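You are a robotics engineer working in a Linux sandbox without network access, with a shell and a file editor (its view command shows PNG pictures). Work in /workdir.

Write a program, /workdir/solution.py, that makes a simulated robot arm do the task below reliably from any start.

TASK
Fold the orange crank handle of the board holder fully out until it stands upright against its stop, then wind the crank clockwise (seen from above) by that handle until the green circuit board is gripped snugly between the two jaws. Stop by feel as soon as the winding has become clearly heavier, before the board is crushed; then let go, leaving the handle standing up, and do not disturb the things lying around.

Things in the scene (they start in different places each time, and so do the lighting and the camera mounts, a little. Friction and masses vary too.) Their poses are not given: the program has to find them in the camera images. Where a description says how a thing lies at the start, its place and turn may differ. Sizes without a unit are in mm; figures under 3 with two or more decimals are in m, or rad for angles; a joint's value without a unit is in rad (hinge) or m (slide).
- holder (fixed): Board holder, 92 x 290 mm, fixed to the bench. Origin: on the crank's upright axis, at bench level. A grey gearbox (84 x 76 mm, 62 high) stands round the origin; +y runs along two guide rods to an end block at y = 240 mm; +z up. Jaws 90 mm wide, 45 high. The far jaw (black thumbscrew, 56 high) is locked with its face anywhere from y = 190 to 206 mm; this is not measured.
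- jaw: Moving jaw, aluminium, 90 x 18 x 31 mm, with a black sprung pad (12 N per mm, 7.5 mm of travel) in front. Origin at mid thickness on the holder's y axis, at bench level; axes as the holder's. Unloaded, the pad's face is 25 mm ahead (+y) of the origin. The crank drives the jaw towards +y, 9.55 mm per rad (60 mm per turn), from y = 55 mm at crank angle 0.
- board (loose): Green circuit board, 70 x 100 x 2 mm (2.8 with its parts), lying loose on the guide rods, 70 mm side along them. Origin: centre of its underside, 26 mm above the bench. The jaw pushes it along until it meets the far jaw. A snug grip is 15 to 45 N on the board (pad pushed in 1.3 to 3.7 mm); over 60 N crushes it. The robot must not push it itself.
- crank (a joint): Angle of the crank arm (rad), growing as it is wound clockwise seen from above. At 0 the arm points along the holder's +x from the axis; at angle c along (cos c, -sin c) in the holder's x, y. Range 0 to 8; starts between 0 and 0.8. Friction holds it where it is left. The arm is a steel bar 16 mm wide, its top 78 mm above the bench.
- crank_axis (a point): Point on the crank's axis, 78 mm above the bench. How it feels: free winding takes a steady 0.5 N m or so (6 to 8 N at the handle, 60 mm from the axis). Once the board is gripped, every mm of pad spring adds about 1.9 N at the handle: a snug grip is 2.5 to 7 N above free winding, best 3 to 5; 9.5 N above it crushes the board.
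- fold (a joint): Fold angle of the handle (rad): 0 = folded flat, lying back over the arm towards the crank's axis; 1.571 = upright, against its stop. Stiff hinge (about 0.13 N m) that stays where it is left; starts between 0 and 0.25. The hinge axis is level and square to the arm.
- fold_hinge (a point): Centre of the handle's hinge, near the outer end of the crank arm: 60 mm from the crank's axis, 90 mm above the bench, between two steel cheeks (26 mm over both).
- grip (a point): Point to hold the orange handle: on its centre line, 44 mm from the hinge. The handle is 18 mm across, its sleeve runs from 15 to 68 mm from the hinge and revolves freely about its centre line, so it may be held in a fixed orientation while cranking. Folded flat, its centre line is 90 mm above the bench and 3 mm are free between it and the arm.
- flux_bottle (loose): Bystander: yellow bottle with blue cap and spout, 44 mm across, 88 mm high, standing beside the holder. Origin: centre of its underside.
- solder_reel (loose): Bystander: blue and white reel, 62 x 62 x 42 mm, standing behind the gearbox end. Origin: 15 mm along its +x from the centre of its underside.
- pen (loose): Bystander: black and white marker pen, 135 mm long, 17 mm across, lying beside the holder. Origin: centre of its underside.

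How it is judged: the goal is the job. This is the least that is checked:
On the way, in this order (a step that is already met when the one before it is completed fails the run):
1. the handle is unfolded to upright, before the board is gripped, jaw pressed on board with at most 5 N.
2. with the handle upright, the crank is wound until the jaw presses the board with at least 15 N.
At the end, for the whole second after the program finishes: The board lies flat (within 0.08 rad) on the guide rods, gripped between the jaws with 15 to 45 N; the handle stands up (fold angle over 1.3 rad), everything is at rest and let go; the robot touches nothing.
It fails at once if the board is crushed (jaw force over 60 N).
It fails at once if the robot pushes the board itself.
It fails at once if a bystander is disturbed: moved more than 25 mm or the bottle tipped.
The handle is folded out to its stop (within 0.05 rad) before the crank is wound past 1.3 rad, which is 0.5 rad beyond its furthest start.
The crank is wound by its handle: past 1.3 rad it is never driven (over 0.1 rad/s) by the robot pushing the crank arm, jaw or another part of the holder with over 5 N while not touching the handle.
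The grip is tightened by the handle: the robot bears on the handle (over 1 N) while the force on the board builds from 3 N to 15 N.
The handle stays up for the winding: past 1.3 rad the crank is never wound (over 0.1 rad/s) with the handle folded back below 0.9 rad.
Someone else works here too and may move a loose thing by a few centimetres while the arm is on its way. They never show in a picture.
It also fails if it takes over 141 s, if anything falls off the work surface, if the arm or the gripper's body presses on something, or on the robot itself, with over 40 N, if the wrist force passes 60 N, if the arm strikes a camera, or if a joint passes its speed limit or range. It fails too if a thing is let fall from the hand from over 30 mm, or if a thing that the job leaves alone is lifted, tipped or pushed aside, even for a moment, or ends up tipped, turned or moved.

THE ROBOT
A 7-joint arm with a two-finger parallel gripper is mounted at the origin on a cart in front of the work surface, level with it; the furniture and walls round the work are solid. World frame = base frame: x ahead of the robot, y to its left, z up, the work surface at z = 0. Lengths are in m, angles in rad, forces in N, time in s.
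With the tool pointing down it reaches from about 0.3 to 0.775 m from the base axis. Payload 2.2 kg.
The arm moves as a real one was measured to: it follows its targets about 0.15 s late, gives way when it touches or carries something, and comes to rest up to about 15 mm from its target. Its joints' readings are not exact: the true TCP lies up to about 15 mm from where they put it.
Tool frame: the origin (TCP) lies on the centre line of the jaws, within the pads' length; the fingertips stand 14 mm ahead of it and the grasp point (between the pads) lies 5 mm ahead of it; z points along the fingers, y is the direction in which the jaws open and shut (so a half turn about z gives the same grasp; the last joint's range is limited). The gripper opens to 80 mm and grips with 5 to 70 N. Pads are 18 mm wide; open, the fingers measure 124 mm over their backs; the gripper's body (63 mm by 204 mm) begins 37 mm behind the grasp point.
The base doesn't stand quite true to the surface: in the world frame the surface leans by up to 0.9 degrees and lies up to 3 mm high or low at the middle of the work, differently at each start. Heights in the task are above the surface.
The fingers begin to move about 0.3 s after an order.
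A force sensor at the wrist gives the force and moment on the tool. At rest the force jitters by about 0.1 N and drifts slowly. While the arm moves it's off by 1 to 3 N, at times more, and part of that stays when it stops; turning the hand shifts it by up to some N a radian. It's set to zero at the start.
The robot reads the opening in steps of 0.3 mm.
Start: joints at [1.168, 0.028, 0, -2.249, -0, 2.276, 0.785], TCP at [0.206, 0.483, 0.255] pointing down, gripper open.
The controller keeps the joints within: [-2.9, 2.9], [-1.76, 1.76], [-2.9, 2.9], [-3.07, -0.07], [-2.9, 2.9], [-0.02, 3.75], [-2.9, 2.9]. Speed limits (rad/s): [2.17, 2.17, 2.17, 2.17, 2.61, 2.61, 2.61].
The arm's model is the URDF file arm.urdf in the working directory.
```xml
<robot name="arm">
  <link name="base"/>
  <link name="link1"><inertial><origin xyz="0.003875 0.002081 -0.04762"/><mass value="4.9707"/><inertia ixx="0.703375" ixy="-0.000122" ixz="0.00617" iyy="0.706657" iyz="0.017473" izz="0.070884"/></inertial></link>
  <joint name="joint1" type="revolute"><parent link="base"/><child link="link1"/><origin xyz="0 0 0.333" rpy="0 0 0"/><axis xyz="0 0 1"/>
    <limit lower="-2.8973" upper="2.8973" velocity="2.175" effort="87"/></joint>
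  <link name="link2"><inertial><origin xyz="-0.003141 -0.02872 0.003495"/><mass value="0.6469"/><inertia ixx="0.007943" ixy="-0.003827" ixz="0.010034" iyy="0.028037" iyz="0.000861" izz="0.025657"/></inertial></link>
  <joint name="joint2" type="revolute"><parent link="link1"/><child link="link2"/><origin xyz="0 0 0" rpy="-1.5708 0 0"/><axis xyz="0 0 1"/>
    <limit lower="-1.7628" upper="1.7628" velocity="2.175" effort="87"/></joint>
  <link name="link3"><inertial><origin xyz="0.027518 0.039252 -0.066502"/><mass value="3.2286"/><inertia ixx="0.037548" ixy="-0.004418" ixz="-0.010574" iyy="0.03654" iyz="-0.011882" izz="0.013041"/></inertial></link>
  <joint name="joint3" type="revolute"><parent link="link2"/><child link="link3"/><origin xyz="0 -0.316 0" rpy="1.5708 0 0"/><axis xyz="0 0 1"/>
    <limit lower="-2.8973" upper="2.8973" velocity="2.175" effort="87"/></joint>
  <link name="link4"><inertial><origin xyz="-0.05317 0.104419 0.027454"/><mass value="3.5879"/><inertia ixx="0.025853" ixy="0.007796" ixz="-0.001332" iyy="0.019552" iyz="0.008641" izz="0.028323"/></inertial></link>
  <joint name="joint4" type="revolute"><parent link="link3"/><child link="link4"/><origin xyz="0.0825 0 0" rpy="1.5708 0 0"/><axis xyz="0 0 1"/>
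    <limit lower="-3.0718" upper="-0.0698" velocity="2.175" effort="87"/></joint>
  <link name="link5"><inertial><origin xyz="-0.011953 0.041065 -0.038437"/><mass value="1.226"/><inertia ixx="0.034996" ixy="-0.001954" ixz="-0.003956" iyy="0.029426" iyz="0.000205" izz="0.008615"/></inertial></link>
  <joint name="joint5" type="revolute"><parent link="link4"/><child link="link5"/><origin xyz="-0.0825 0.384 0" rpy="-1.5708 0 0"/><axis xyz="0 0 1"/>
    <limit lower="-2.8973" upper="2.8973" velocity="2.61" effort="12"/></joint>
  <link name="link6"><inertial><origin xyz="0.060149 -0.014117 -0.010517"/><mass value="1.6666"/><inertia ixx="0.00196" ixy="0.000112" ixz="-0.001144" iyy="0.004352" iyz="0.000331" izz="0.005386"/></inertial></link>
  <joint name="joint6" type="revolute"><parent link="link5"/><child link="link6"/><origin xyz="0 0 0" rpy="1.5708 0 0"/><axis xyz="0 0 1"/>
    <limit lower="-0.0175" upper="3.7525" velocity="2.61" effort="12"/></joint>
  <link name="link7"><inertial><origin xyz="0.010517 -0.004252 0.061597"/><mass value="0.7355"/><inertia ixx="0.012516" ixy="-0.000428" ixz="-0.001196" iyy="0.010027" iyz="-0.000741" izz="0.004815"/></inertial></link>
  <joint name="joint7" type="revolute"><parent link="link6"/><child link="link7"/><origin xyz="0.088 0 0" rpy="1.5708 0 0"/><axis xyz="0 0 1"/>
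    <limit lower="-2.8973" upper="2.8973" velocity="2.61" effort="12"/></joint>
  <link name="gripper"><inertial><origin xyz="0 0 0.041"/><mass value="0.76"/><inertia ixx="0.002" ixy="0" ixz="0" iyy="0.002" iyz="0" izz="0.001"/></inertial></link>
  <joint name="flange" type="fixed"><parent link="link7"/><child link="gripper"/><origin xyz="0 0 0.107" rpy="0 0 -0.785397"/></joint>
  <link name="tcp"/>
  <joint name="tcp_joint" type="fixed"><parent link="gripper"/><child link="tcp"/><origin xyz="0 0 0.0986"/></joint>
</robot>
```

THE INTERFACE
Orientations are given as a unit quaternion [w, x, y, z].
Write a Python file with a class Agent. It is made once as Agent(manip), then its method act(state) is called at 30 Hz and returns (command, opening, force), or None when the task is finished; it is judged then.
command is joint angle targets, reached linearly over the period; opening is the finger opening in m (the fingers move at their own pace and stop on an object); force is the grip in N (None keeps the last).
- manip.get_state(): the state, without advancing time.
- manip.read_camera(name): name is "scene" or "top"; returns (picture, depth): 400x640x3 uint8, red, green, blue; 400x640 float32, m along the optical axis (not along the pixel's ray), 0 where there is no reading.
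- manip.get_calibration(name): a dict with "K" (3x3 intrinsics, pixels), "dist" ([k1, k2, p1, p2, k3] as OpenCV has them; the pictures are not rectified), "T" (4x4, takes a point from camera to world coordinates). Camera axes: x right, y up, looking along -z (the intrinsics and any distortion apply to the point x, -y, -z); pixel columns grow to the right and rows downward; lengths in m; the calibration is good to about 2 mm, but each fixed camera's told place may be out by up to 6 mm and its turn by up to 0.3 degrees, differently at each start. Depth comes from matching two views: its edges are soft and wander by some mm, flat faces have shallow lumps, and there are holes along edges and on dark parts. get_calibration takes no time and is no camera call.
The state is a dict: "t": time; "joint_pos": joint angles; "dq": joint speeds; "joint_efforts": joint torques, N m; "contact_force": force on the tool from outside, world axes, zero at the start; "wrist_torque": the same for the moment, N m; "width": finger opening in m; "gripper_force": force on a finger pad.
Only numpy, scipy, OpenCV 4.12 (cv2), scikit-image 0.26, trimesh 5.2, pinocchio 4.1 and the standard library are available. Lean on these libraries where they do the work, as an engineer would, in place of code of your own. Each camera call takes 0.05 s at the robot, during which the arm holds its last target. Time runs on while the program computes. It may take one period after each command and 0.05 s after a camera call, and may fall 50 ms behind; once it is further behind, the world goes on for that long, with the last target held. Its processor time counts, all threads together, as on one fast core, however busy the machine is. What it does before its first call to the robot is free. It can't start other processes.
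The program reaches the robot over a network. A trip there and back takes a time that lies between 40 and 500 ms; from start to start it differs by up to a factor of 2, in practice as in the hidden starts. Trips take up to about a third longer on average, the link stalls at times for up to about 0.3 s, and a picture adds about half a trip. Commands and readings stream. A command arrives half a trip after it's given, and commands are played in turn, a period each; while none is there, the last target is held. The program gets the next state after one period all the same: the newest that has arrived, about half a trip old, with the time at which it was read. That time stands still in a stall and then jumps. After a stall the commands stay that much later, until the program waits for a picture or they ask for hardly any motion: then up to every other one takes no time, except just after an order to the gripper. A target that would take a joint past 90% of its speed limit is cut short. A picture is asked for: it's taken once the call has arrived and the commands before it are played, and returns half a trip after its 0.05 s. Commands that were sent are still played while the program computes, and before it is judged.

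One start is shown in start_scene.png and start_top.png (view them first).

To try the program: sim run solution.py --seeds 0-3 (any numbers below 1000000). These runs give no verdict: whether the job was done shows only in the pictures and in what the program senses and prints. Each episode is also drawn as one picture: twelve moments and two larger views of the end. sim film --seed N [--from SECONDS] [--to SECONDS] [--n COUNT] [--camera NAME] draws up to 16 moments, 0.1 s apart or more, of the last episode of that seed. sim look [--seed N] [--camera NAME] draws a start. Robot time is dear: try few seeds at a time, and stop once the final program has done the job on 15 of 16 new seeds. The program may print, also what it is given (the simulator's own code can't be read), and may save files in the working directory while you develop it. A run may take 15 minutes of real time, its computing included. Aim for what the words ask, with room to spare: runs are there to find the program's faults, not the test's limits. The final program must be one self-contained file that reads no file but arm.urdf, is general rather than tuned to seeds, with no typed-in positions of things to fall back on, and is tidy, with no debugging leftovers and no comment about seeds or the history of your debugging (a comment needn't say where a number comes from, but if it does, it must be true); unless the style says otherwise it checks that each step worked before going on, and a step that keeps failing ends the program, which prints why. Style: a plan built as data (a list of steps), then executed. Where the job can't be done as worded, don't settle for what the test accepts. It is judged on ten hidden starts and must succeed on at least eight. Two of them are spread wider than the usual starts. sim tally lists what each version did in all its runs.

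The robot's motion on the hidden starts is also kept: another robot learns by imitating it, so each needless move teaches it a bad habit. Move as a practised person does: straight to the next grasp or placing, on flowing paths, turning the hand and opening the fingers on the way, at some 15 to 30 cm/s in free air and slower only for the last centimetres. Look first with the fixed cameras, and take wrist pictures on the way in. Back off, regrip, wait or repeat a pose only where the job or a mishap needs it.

View /workdir/start_scene.png

View /workdir/start_top.png

```bash
cd /workdir; ls -la; sim --help; sim run --help; nproc; python -V; cat arm.urdf | wc
```

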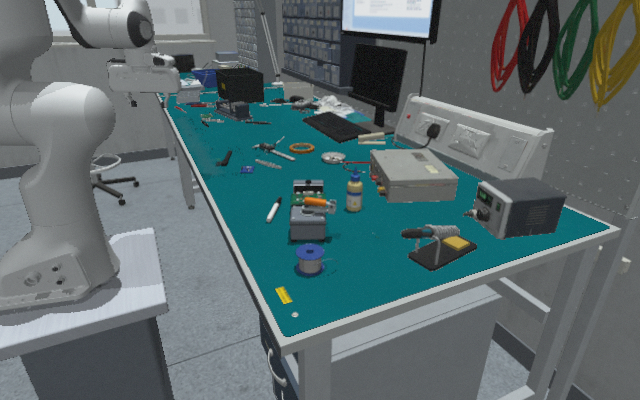

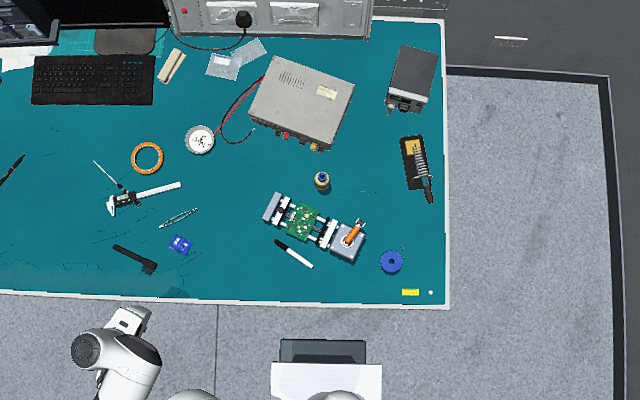

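```text
total 860
drwxr-xr-x  3 agent agent   4096 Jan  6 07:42 .
drwxr-xr-x 23 root  root    4096 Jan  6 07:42 ..
-rw-r--r--  1 agent agent   3571 Jan  1  1970 arm.urdf
drwxr-xr-x  2 agent agent   4096 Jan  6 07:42 pics
-rw-r--r--  1 agent agent 415860 Jan  1  1970 start_scene.png
-rw-r--r--  1 agent agent 443578 Jan  1  1970 start_top.png
usage: sim [-h] {run,look,film,tally} ...

positional arguments:
  {run,look,film,tally}

options:
  -h, --help            show this help message and exit
usage: sim run [-h] [--seeds SEEDS] [--film] program

positional arguments:
  program

options:
  -h, --help     show this help message and exit
  --seeds SEEDS
  --film
4
Python 3.13.15
     27     255    3571
```

```bash
cd /workdir; mkdir -p dev; cat > dev/grab.py <<'E'
import numpy as np, pickle, time, os
class Agent:
    def __init__(s, m):
        s.m=m; d={}
        st=m.get_state(); print(st)
        for n in ("top","scene"):
            d[n]=[m.read_camera(n) for _ in range(3)]; d[n+"_cal"]=m.get_calibration(n); print(m.get_state()['t'])
        print(d["top_cal"],d["scene_cal"])
        k=len([f for f in os.listdir('/workdir/dev') if f.startswith('g_')])
        pickle.dump(d,open(f'/workdir/dev/g_{k}_{os.getpid()}.pkl','wb'))
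    def act(s,st): return None
E
sim run dev/grab.py --seeds 0-0; ls dev pics; sim look --help; sim film --help; sim tally
```

```text
seed 0: ran (4.09 s)
  peaks (forces smoothed over 0.04 s; joint_speed as a share of its limit): {'wrist_N': 0.06, 'joint_speed': 0.0}
  printed:
    {'t': 0.0, 'joint_pos': array([ 1.16789343e+00,  3.12098174e-02,  1.12782987e-04, -2.24829243e+00,
           -3.81172065e-06,  2.27637819e+00,  7.85412542e-01]), 'dq': array([-0.00305502, -0.00140429, -0.00251829,  0.00018116,  0.00151348,
            0.00463995,  0.00046631]), 'joint_efforts': array([ -0.1200281 , -30.21291477,  -0.05359979,  21.20697652,
             0.46856595,   2.37525234,  -0.08842087]), 'contact_force': array([0., 0., 0.]), 'wrist_torque': array([-0.00170309, -0.00110162, -0.00256172]), 'gripper_force': 0.0, 'width': 0.08063999999999999}
    1.25
    2.65
    {'K': array([[545.7881848 ,   0.        , 326.21795324],
           [  0.        , 545.7881848 , 210.42228566],
           [  0.        ,   0.        ,   1.        ]]), 'dist': array([-0.15574587,  0.        ,  0.        ,  0.        ,  0.        ]), 'T': array([[ 2.60831890e-03,  9.86503323e-01, -1.63720462e-01,
             3.25477676e-01],
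           [-9.99976795e-01,  1.54272461e-03, -6.63542850e-03,
             2.57690760e-02],
           [-6.29329669e-03,  1.63733970e-01,  9.86484456e-01,
             1.58748869e+00],
           [ 0.00000000e+00,  0.00000000e+00,  0.00000000e+00,
             1.00000000e+00]])} {'K': array([[387.83982166,   0.        , 315.78725153],
           [  0.        , 387.83982166, 195.04812082],
           [  0.        ,   0.        ,   1.        ]]), 'dist': array([0.02742448, 0.        , 0.        , 0.        , 0.        ]), 'T': array([[ 0.90816267,  0.1917382 , -0.37212502,  0.1825403 ],
           [-0.41728345,  0.34372745, -0.8412645 , -0.82149227],
           [-0.03339296,  0.91928663,  0.39216962,  0.47680375],
           [ 0.        ,  0.        ,  0.        ,  1.        ]])}
1 run
dev:
g_0_913.pkl
grab.py

pics:
usage: sim look [-h] [--seed SEED] [--camera CAMERA]

options:
  -h, --help       show this help message and exit
  --seed SEED
  --camera CAMERA
usage: sim film [-h] [--seed SEED] [--from START] [--to STOP] [--n N]
                [--camera CAMERA]

options:
  -h, --help       show this help message and exit
  --seed SEED
  --from START
  --to STOP
  --n N
  --camera CAMERA
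version 1, dev/grab.py: 1 runs, on seeds 0; peak wrist force 0 N, highest fall 0 mm, largest shift of a thing to be left alone 0 mm
The program as it stands hasn't run.
```

```bash
cd /workdir; sed -i 's/print(st)/pass/; s/print(d\["top_cal"\].*/pass/' dev/grab.py; for s in 1 2 3 4 5 6 7; do sim run dev/grab.py --seeds $s-$s | tr '\n' ' '; echo; done; ls dev pics
cat > dev/v.py <<'E'
import pickle,glob,cv2,numpy as np
def proj(c,P):
    T=c['T'];p=(np.atleast_2d(P)-T[:3,3])@T[:3,:3]*[1,-1,-1]
    return cv2.projectPoints(p,np.zeros(3),np.zeros(3),c['K'],np.array(c['dist']))[0][:,0]
for n,(w,h,sc) in (('top',(80,60,3)),('scene',(80,60,3))):
  ims=[]
  for f in sorted(glob.glob('dev/g_*.pkl')):
    d=pickle.load(open(f,'rb')); u,v=proj(d[n+'_cal'],[0.52,0.0,0.04])[0].astype(int)
    ims.append(cv2.resize(d[n][0][0][v-h:v+h,u-w:u+w,::-1],None,fx=sc,fy=sc,interpolation=cv2.INTER_CUBIC))
  cv2.imwrite(f'dev/{n}.png',np.vstack([np.hstack(ims[:4]),np.hstack(ims[4:8])]))
E
python dev/v.py
```

View /workdir/dev/top.png

View /workdir/dev/scene.png

```text
seed 1: ran (3.85 s)   peaks (forces smoothed over 0.04 s; joint_speed as a share of its limit): {'wrist_N': 0.05, 'joint_speed': 0.0}   printed:     1.1583     2.4333 1 run 
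seed 2: ran (5.71 s)   peaks (forces smoothed over 0.04 s; joint_speed as a share of its limit): {'wrist_N': 0.06, 'joint_speed': 0.0}   printed:     1.9417     4.175 1 run 
seed 3: ran (4.64 s)   peaks (forces smoothed over 0.04 s; joint_speed as a share of its limit): {'wrist_N': 0.04, 'joint_speed': 0.0}   printed:     1.5     3.175 1 run 
seed 4: ran (5.43 s)   peaks (forces smoothed over 0.04 s; joint_speed as a share of its limit): {'wrist_N': 0.08, 'joint_speed': 0.0}   printed:     1.8667     3.9167 1 run 
seed 5: ran (4.87 s)   peaks (forces smoothed over 0.04 s; joint_speed as a share of its limit): {'wrist_N': 0.06, 'joint_speed': 0.0}   printed:     1.6083     3.3917 1 run 
seed 6: ran (4.51 s)   peaks (forces smoothed over 0.04 s; joint_speed as a share of its limit): {'wrist_N': 0.06, 'joint_speed': 0.0}   printed:     1.4333     3.05 1 run 
seed 7: ran (4.0 s)   peaks (forces smoothed over 0.04 s; joint_speed as a share of its limit): {'wrist_N': 0.06, 'joint_speed': 0.0}   printed:     1.2167     2.5583 1 run 
dev:
g_0_913.pkl
g_1_953.pkl
g_2_966.pkl
g_3_979.pkl
g_4_992.pkl
g_5_1005.pkl
g_6_1018.pkl
g_7_1031.pkl
grab.py

pics:
```

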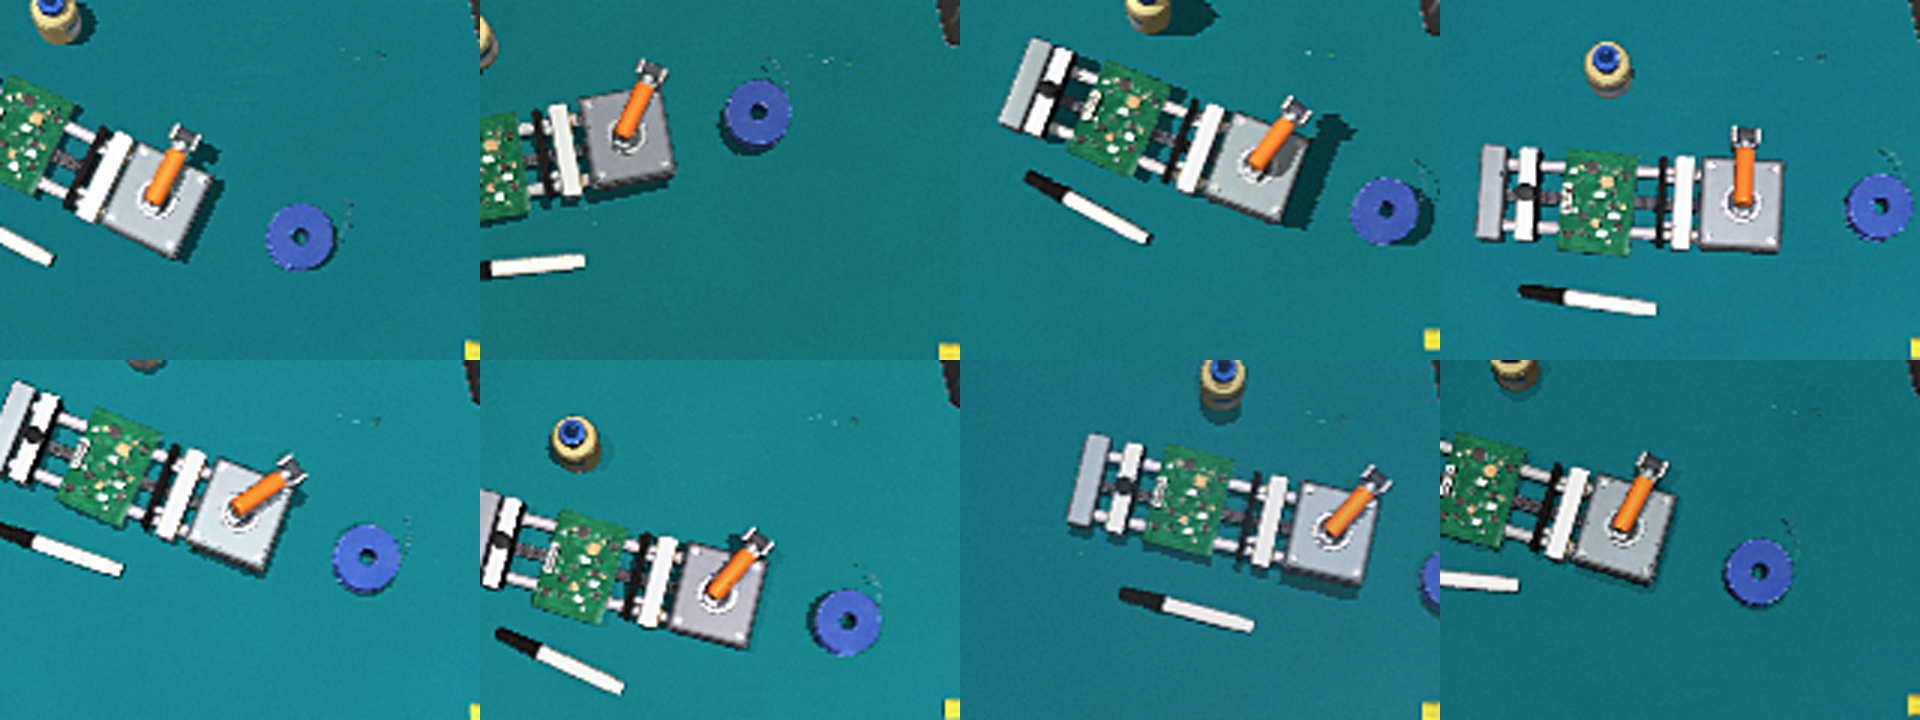

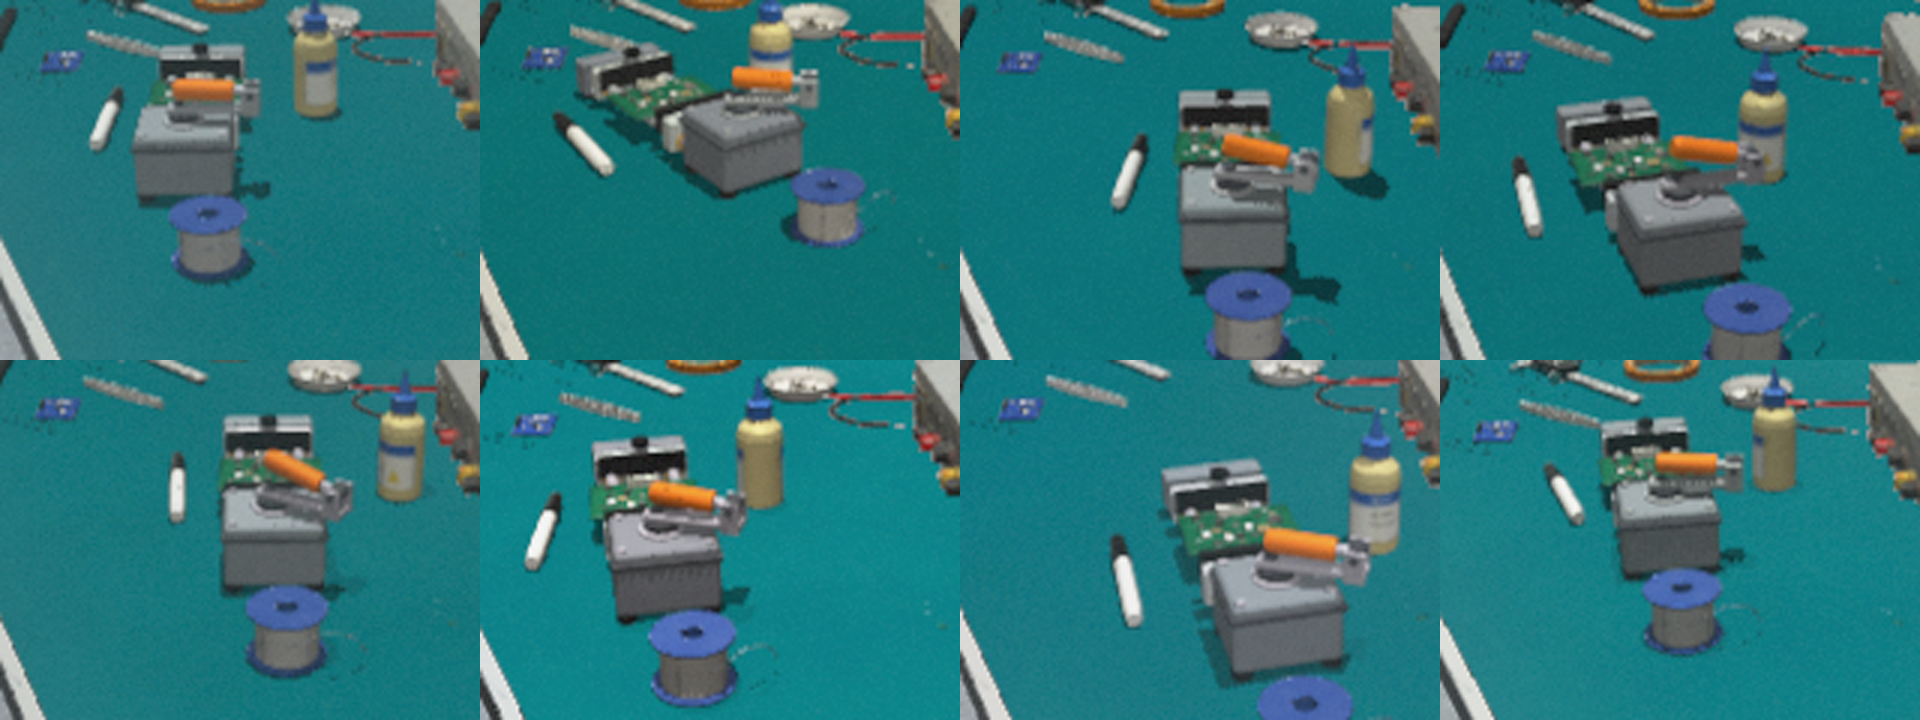

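```bash
cd /workdir; python -c "import matplotlib; print(matplotlib.__version__)"; cat > dev/c.py <<'E'
import pickle,glob,cv2,numpy as np
def proj(c,P):
    T=c['T'];p=(np.atleast_2d(P)-T[:3,3])@T[:3,:3]*[1,-1,-1]
    return cv2.projectPoints(p,np.zeros(3),np.zeros(3),c['K'],np.array(c['dist']))[0][:,0]
def cloud(c,D):
    v,u=np.mgrid[:400,:640]; n=cv2.undistortPoints(np.stack([u,v],-1).reshape(-1,1,2).astype(float),c['K'],np.array(c['dist'])).reshape(400,640,2)
    p=np.dstack([n[...,0],-n[...,1],-np.ones((400,640))])*D[...,None]
    P=p@c['T'][:3,:3].T+c['T'][:3,3]; P[D==0]=np.nan; return P
E
cat > dev/v2.py <<'E'
import sys; sys.path.insert(0,'dev')
from c import *
rows=[]
for f in sorted(glob.glob('dev/g_*.pkl')):
  d=pickle.load(open(f,'rb')); row=[]
  for n in ('top','scene'):
   for k in range(3):
    im,D=d[n][k]; P=cloud(d[n+'_cal'],D)
    hsv=cv2.cvtColor(im,cv2.COLOR_RGB2HSV)
    m=(hsv[...,0]>5)&(hsv[...,0]<20)&(hsv[...,1]>150)&(hsv[...,2]>100)&(P[...,2]>0.06)&(P[...,2]<0.14)&(P[...,0]<0.65)&(abs(P[...,1])<.3)
    t=(hsv[...,0]>80)&(hsv[...,0]<100)&(hsv[...,1]>150)&(abs(P[...,2])<0.03)&(abs(P[...,0]-.52)<.15)&(abs(P[...,1])<.25)
    Q=P[t]; A=np.c_[Q[:,0]-.52,Q[:,1],np.ones(len(Q))]; w=np.linalg.lstsq(A,Q[:,2],rcond=None)[0]
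    if k<2:print(f[4:7],n,m.sum(),(P[m].mean(0)*1000).round(1),'plane',(w*1000).round(1),(np.std(A@w-Q[:,2])*1000).round(1))
    if k==0:
      u,v=proj(d[n+'_cal'],P[m].mean(0)+[0,.05,-.04])[0].astype(int)
      z=np.nan_to_num(P[...,2],nan=-1); c=cv2.applyColorMap(np.clip((z+.01)/.13*255,0,255).astype(np.uint8),cv2.COLORMAP_TURBO); c[z==-1]=0
      for a in (im[...,::-1],c): row.append(cv2.resize(a[v-40:v+40,u-60:u+40],None,fx=5,fy=5,interpolation=cv2.INTER_NEAREST))
  rows.append(np.hstack(row))
cv2.imwrite('dev/o.png',np.vstack(rows[2:5]))
E
python dev/v2.py
```

View /workdir/dev/o.png

```text
g_0 top 118 [520.5  74.1  87.2] plane [-2.4 10.4 -0.7] 5.3
g_0 top 120 [520.4  73.9  89.1] plane [-0.1 13.4 -0.5] 5.5
g_0 scene 77 [514.4  74.   98.3] plane [-2.7 13.7  7.6] 2.0
g_0 scene 88 [518.9  79.   96.2] plane [-1.4 13.7  7.4] 2.1
g_1 top 106 [582.9  82.   89.1] plane [-6.1 11.4 -3.1] 5.4
g_1 top 113 [584.3  81.9  88.1] plane [-1.4  9.6 -2.9] 5.3
g_1 scene 82 [592.4  82.9  88. ] plane [-13.6   3.   -1.8] 2.2
g_1 scene 77 [594.2  83.   88.9] plane [-13.8   2.4  -1.9] 2.3
g_2 top 113 [547.6 -65.3  96.7] plane [10.1 15.5 12. ] 4.9
g_2 top 113 [547.7 -65.4  96.2] plane [ 9.4 14.3 11.5] 4.8
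g_2 scene 96 [546.5 -61.7  89.9] plane [ 3.9 16.1 -2. ] 2.5
g_2 scene 107 [544.2 -61.8  91.4] plane [ 3.3 14.5 -2.2] 2.6
g_3 top 109 [515.6 -55.8  98.2] plane [14.7 -4.   4.2] 5.9
g_3 top 108 [515.9 -55.8  96.8] plane [17.5 -3.4  4.1] 5.9
g_3 scene 102 [514.4 -52.7  93.4] plane [17.3  3.1 -3.8] 2.5
g_3 scene 98 [513.5 -51.7  93. ] plane [15.7  1.5 -4. ] 2.5
g_4 top 113 [559.2 -12.9 101.1] plane [-3.   2.9  4. ] 5.2
g_4 top 113 [559.4 -13.2  99.7] plane [0.8 0.1 3.8] 5.7
g_4 scene 82 [563.6  -9.  100.4] plane [-9.1 -2.4  3.2] 2.4
g_4 scene 86 [565.3   1.9  96.8] plane [-8.8 -3.1  3.3] 2.3
g_5 top 106 [484.3  -5.9  82.1] plane [-10.3  19.4  -5.3] 6.1
g_5 top 106 [484.4  -5.9  80.9] plane [-7.  20.9 -4.1] 6.3
g_5 scene 103 [485.6   4.1  86.4] plane [-0.7 11.1 -0.6] 2.4
g_5 scene 94 [486.4  -4.5  88.9] plane [-1.3 11.1 -0.8] 2.4
g_6 top 105 [ 544.7 -135.    95.1] plane [-4.4  2.3  9.2] 5.3
g_6 top 106 [ 544.7 -134.7   96.9] plane [-2.1  4.1  9.4] 5.5
g_6 scene 125 [ 543.8 -129.5   95. ] plane [-6.3  3.7  4.3] 2.6
g_6 scene 124 [ 543.5 -128.3   94.8] plane [-5.4  4.   4.3] 2.6
g_7 top 115 [549.6  46.6  87.9] plane [16.1 18.5  2.9] 5.1
g_7 top 115 [549.4  46.3  88.6] plane [15.4 19.4  2.5] 5.2
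g_7 scene 97 [546.6  56.6  88.9] plane [ 4.6 14.2 -1.7] 2.4
g_7 scene 69 [546.5  46.8  90.4] plane [ 7.3 14.  -1.6] 2.3
Traceback (most recent call last):
  File "<string>", line 1, in <module>
    import matplotlib; print(matplotlib.__version__)
    ^^^^^^^^^^^^^^^^^
ModuleNotFoundError: No module named 'matplotlib'
```

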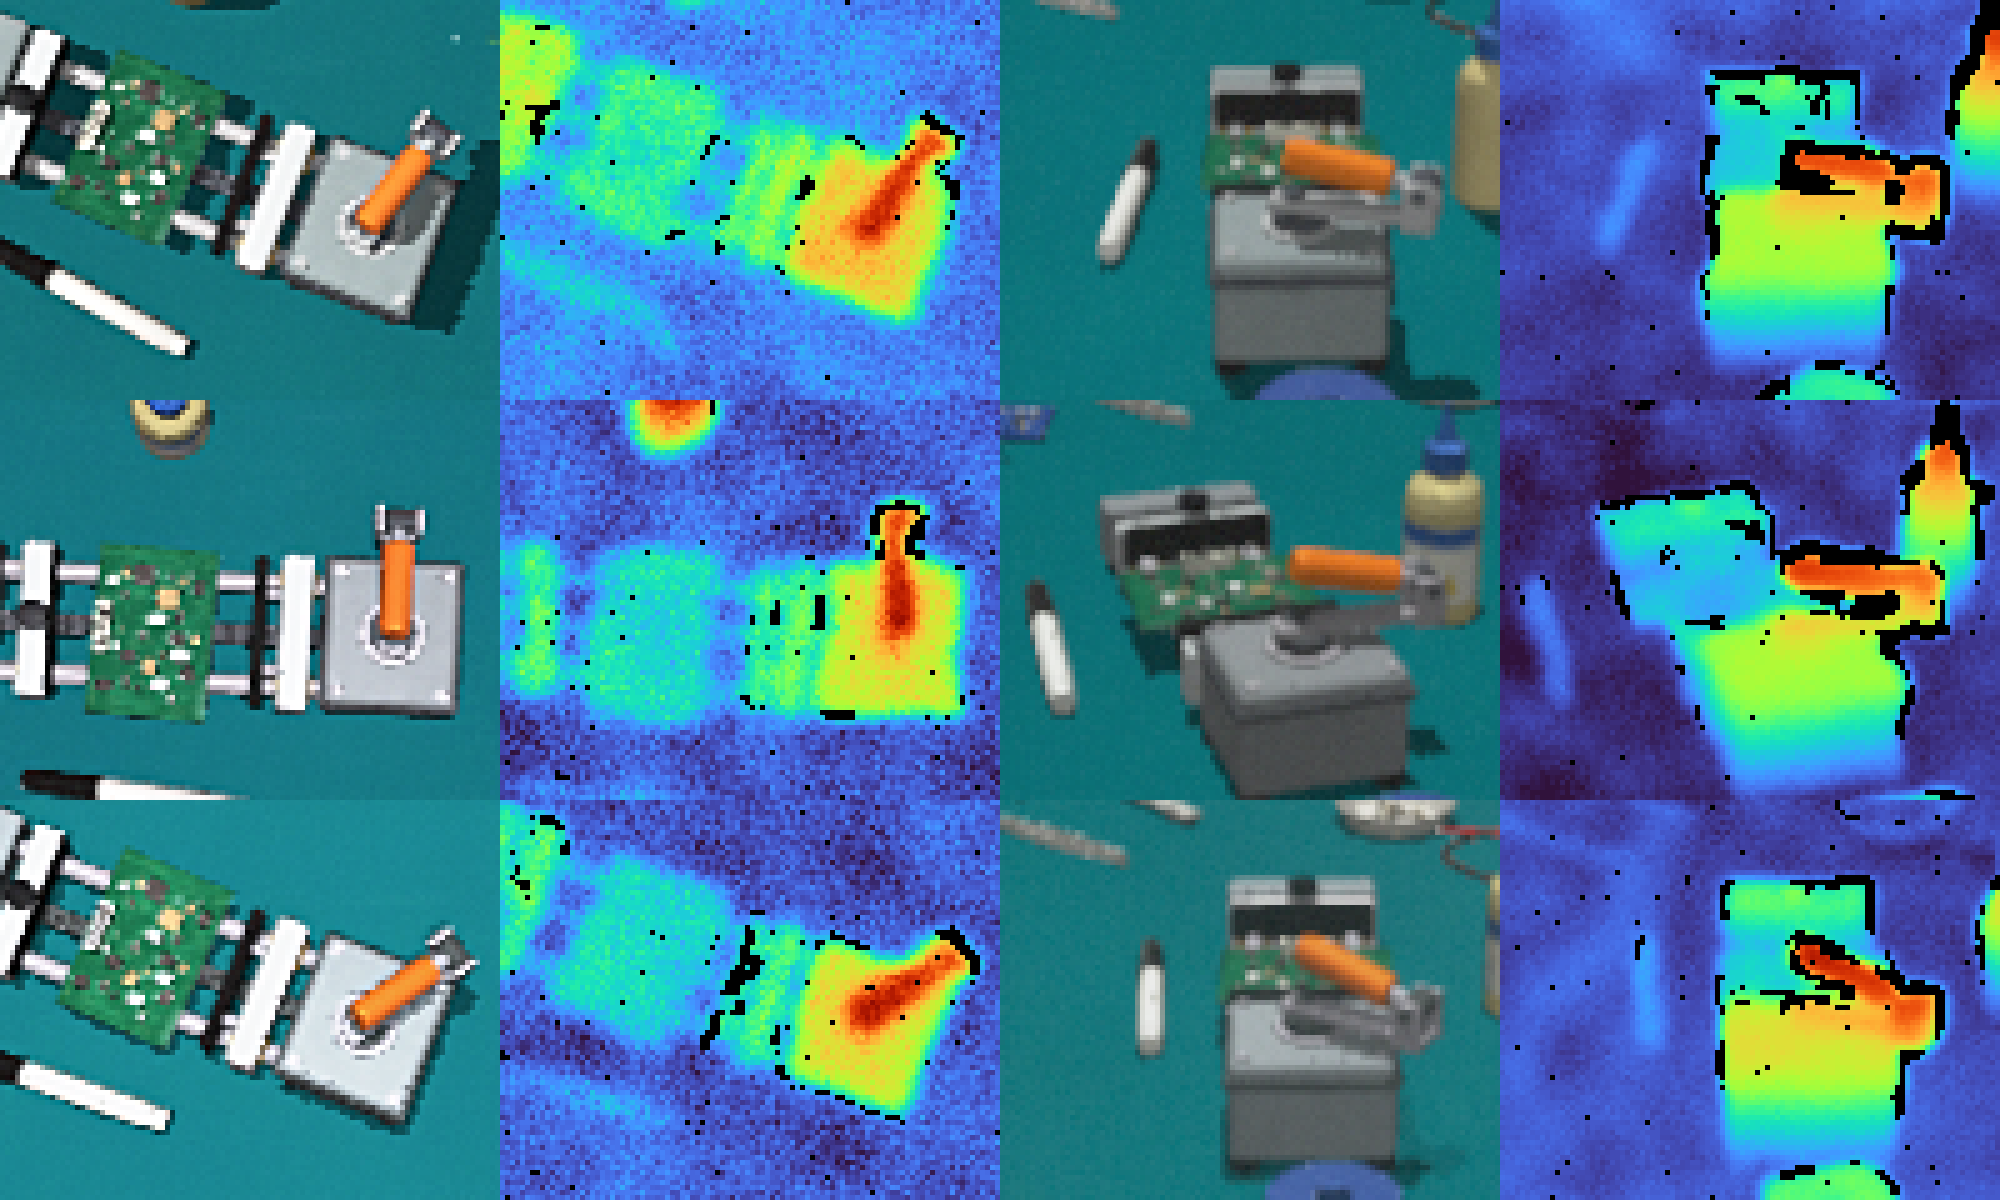

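```bash
cd /workdir; cat > dev/lib.py <<'E'
import numpy as np, cv2, pinocchio as pin
from scipy.optimize import least_squares
from scipy.spatial.transform import Rotation, Slerp
from skimage import measure
UP=np.array([0,0,1.])
class View:
    def __init__(s,cal,rgb,depth):
        s.K=np.array(cal['K']); s.dist=np.array(cal['dist'],float); T=np.array(cal['T'])
        s.R=T[:3,:3]*[1,-1,-1]; s.o=T[:3,3]; s.rgb=rgb; s.depth=depth
    def project(s,P):
        p=(np.reshape(P,(-1,3))-s.o)@s.R; n=p[:,:2]/p[:,2:]
        n=n*(1+s.dist[0]*(n**2).sum(1,keepdims=True))
        return n*[s.K[0,0],s.K[1,1]]+s.K[:2,2]
    def rays(s,uv):
        n=cv2.undistortPoints(np.asarray(uv,float).reshape(-1,1,2),s.K,s.dist)[:,0]
        return np.c_[n,np.ones(len(n))]@s.R.T
    def points(s,mask):
        v,u=np.nonzero(mask&(s.depth>0)); return s.o+s.rays(np.c_[u,v])*s.depth[v,u,None]
def orange(rgb):
    c=rgb.astype(np.float32); return (c[...,0]-c[...,1])/(c.sum(2)+30)
def outlines(view):
    o=orange(view.rgb); c=view.rgb.astype(int)
    m=(o>0.12)&(c[...,1]>1.25*c[...,2])
    n,lab,st,_=cv2.connectedComponentsWithStats(m.astype(np.uint8)); out=[]
    for i in range(1,n):
        if not 50<st[i,4]<500: continue
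        P=view.points(lab==i)
        if len(P)<20: continue
        p=np.median(P,0)
        if not (0.065<p[2]<0.16 and 0.3<np.hypot(*p[:2])<0.75): continue
        near=cv2.dilate((lab==i).astype(np.uint8),np.ones((5,5)))
        cs=measure.find_contours(np.where(near,o,0),0.45*np.median(o[lab==i]))
        out.append((p,max(cs,key=len)[:,::-1]))
    return out
def sleeve(x):
    H=x[:3]; yaw,f=x[3:5]; u=np.array([np.cos(yaw),np.sin(yaw),0]); h=np.cross(UP,u)
    d=-u*np.cos(f)+UP*np.sin(f); n=np.cross(d,h); a=np.linspace(0,2*np.pi,24,endpoint=False)[:,None]
    ring=0.009*(np.cos(a)*h+np.sin(a)*n)
    return np.r_[H+.015*d+ring,H+.068*d+ring]
def fit(views):
    pairs=[(a,b) for a in outlines(views[0]) for b in outlines(views[1])]
    a,b=min(pairs,key=lambda p:np.linalg.norm(p[0][0]-p[1][0]))
    top=views[0]; r=top.rays(a[1]); P=top.o+r*((a[0][2]-top.o[2])/r[:,2:]); ax=np.linalg.svd((P-P.mean(0))[:,:2])[2][0]
    if ax@[1,-.5]<0: ax=-ax
    def res(x):
        out=[]
        for k,(v,c) in enumerate(zip(views,(a[1],b[1]))):
            P=sleeve(x)+(x[5:8] if k==0 else 0)
            c0=c.mean(0); hull=cv2.convexHull((v.project(P)-c0).astype(np.float32))
            out+=[cv2.pointPolygonTest(hull,tuple(p),True)-x[8+k] for p in c-c0]
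        return np.r_[out,x[5:8]/.02]
    x0=np.r_[a[0]+.04*np.r_[ax,0],np.arctan2(ax[1],ax[0]),.1,0,0,0,0,0]; x0[2]=.09
    sc=np.array([1e-3]*3+[.02]*2+[1e-3]*3+[.3]*2)
    x0[5:8]=0
    r=least_squares(lambda y:res(x0+(y-10)*sc),np.full(10,10.),diff_step=1e-3,loss='soft_l1',f_scale=.5,max_nfev=30)
    return x0+(r.x-10)*sc,np.std(r.fun)
class Kin:
    def __init__(s):
        s.m=pin.buildModelFromUrdf('/workdir/arm.urdf'); s.d=s.m.createData(); s.f=s.m.getFrameId('tcp')
    def fk(s,q):
        pin.framesForwardKinematics(s.m,s.d,q); M=s.d.oMf[s.f]; return M.translation+.005*M.rotation[:,2],M.rotation.copy()
    def J(s,q): return pin.computeFrameJacobian(s.m,s.d,q,s.f,pin.LOCAL_WORLD_ALIGNED)
    def ik(s,q,p,R):
        q=q.copy()
        for _ in range(4):
            p0,R0=s.fk(q); e=np.r_[p-p0,pin.log3(R@R0.T)]; J=s.J(q); Ji=J.T@np.linalg.inv(J@J.T+1e-5*np.eye(6))
            z=np.zeros(7); z[2]=-.02*q[2]
            q+=Ji@e+z-Ji@(J@z)
        return q
def hand(yaw,th=0):
    u=np.array([np.cos(yaw),np.sin(yaw),0]); y=-np.cross(UP,u); z=-UP*np.cos(th)+u*np.sin(th)
    return np.c_[np.cross(y,z),y,z]
E
cat > dev/t1.py <<'E'
import sys,glob,pickle,time; sys.path.insert(0,'dev')
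from lib import *
np.set_printoptions(precision=3,suppress=True,linewidth=200)
for f in sorted(glob.glob('dev/g_*.pkl')):
  d=pickle.load(open(f,'rb'))
  for k in range(2):
    t=time.time(); x,e=fit([View(d[n+'_cal'],*d[n][k]) for n in('top','scene')]); print(f,x*[1e3,1e3,1e3,1,1,1e3,1e3,1e3,1,1],round(e,2),round(time.time()-t,2))
print(Kin().fk(np.array([1.168, 0.028, 0, -2.249, -0, 2.276, 0.785])))
E
python dev/t1.py
cat > dev/e1.py <<'E'
import pickle,os
class Agent:
    def __init__(s,m):
        s.m=m; s.k=Kin(); s.log=[]; s.pics=[]; s.st=m.get_state(); s.q=s.st['joint_pos'].copy(); s.w=.08; s.f=20; s.tag=''
        s.g=s.run()
    def look(s):
        v=[View(s.m.get_calibration(n),*s.m.read_camera(n)) for n in('top','scene')]
        s.pics.append(([(s.m.get_calibration(n),x.rgb,x.depth) for n,x in zip(('top','scene'),v)],s.m.get_state())); return v
    def go(s,p,R,T):
        p0,R0=s.k.fk(s.q); w=pin.log3(R@R0.T); n=int(T*30)
        for i in range(1,n+1):
            a=i/n; a=a**3*(10-15*a+6*a*a); s.q=s.k.ik(s.q,p0+a*(p-p0),pin.exp3(a*w)@R0); yield
    def wait(s,T):
        for i in range(int(T*30)): yield
    def run(s):
        x,e=fit(s.look()); print(x); s.x=x; u=np.array([np.cos(x[3]),np.sin(x[3]),0]); g=x[:3]-.044*u
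        s.w=.05; s.tag='go'
        yield from s.go(g+.055*UP,hand(x[3]),3.2); s.tag='w'; yield from s.wait(1.5); s.look()
        s.tag='up'; yield from s.go(x[:3]+.11*UP,hand(x[3]),1.2); yield from s.wait(1); s.look()
        A=x[:3]-.06*u+.11*UP; c=0
        for v,T in((.06,6.3),(.02,8),(0,2),(.008,5),(0,1)):
            s.tag=f'c{v}'
            for i in range(int(T*30)):
                c+=v/.06/30; s.q=s.k.ik(s.q,A+.06*np.array([np.cos(x[3]-c),np.sin(x[3]-c),0]),hand(x[3])); yield
        s.tag='t'
        for y,th in((0.4,0),(-1.1,0),(-.4,.5)):
            yield from s.go(g+.06*UP,hand(y,th),1.8); yield from s.wait(1.2); s.look()
    def act(s,st):
        s.st=st
        try: next(s.g)
        except StopIteration:
            pickle.dump((s.log,s.pics,s.x),open(f'/workdir/dev/e_{os.getpid()}.pkl','wb')); print(os.getpid()); return None
        s.log.append(dict(st,cmd=s.q.copy(),tag=s.tag)); return s.q,s.w,s.f
E
cat dev/lib.py dev/e1.py > dev/run1.py
```

```text
dev/g_0_913.pkl [558.515  66.345  93.342  -0.468   0.058  -1.438 -11.428  -2.841  -0.092  -0.085] 0.22 0.24
dev/g_0_913.pkl [558.448  66.185  93.339  -0.467   0.059  -1.338 -11.239  -2.937  -0.087  -0.088] 0.22 0.14
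dev/g_1_953.pkl [632.689  66.908  84.206  -0.443   0.091  -9.838  -2.459  -5.821  -0.007   0.004] 0.18 0.24
dev/g_1_953.pkl [632.761  67.043  84.196  -0.444   0.089  -9.947  -2.638  -5.501  -0.001   0.006] 0.18 0.26
dev/g_2_966.pkl [584.577 -62.486  75.153  -0.669   0.138  -1.533 -29.496  -2.2    -0.079  -0.057] 0.24 0.22
dev/g_2_966.pkl [584.171 -63.358  75.64   -0.669   0.137  -1.195 -28.613  -2.298  -0.076  -0.05 ] 0.24 0.2
dev/g_3_979.pkl [560.375 -43.077  80.369  -0.064   0.229  -1.996 -15.998  -1.444  -0.027   0.329] 0.17 0.15
dev/g_3_979.pkl [560.329 -43.278  80.462  -0.064   0.229  -1.946 -15.788  -1.542  -0.029   0.326] 0.17 0.18
dev/g_4_992.pkl [599.154  -9.586  75.812  -0.979   0.264 -15.029 -36.991  -4.379   0.054   0.019] 0.26 0.33
dev/g_4_992.pkl [599.122  -9.712  75.85   -0.979   0.265 -15.019 -36.874  -4.162   0.057   0.021] 0.26 0.22
dev/g_5_1005.pkl [531.792   7.714  69.105  -0.718   0.067 -13.567 -41.046  -3.584  -0.111  -0.05 ] 0.29 0.18
dev/g_5_1005.pkl [531.605   7.196  69.365  -0.718   0.066 -13.407 -40.543  -3.605  -0.104  -0.046] 0.29 0.24
dev/g_6_1018.pkl [ 589.3   -128.555   77.991   -0.71     0.034  -10.161  -34.707   -3.303   -0.026   -0.12 ] 0.22 0.24
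dev/g_6_1018.pkl [ 588.877 -129.352   78.487   -0.709    0.035   -9.861  -33.826   -3.06    -0.024   -0.108] 0.21 0.19
dev/g_7_1031.pkl [584.016  31.776  88.872  -0.481   0.055   1.973  -4.25   -2.572   0.029   0.167] 0.22 0.17
dev/g_7_1031.pkl [583.855  31.318  89.076  -0.473   0.058   2.193  -3.503  -3.223   0.011   0.168] 0.21 0.18
(array([0.206, 0.483, 0.249]), array([[ 0.392,  0.92 , -0.   ],
       [ 0.92 , -0.392, -0.001],
       [-0.001, -0.   , -1.   ]]))
```

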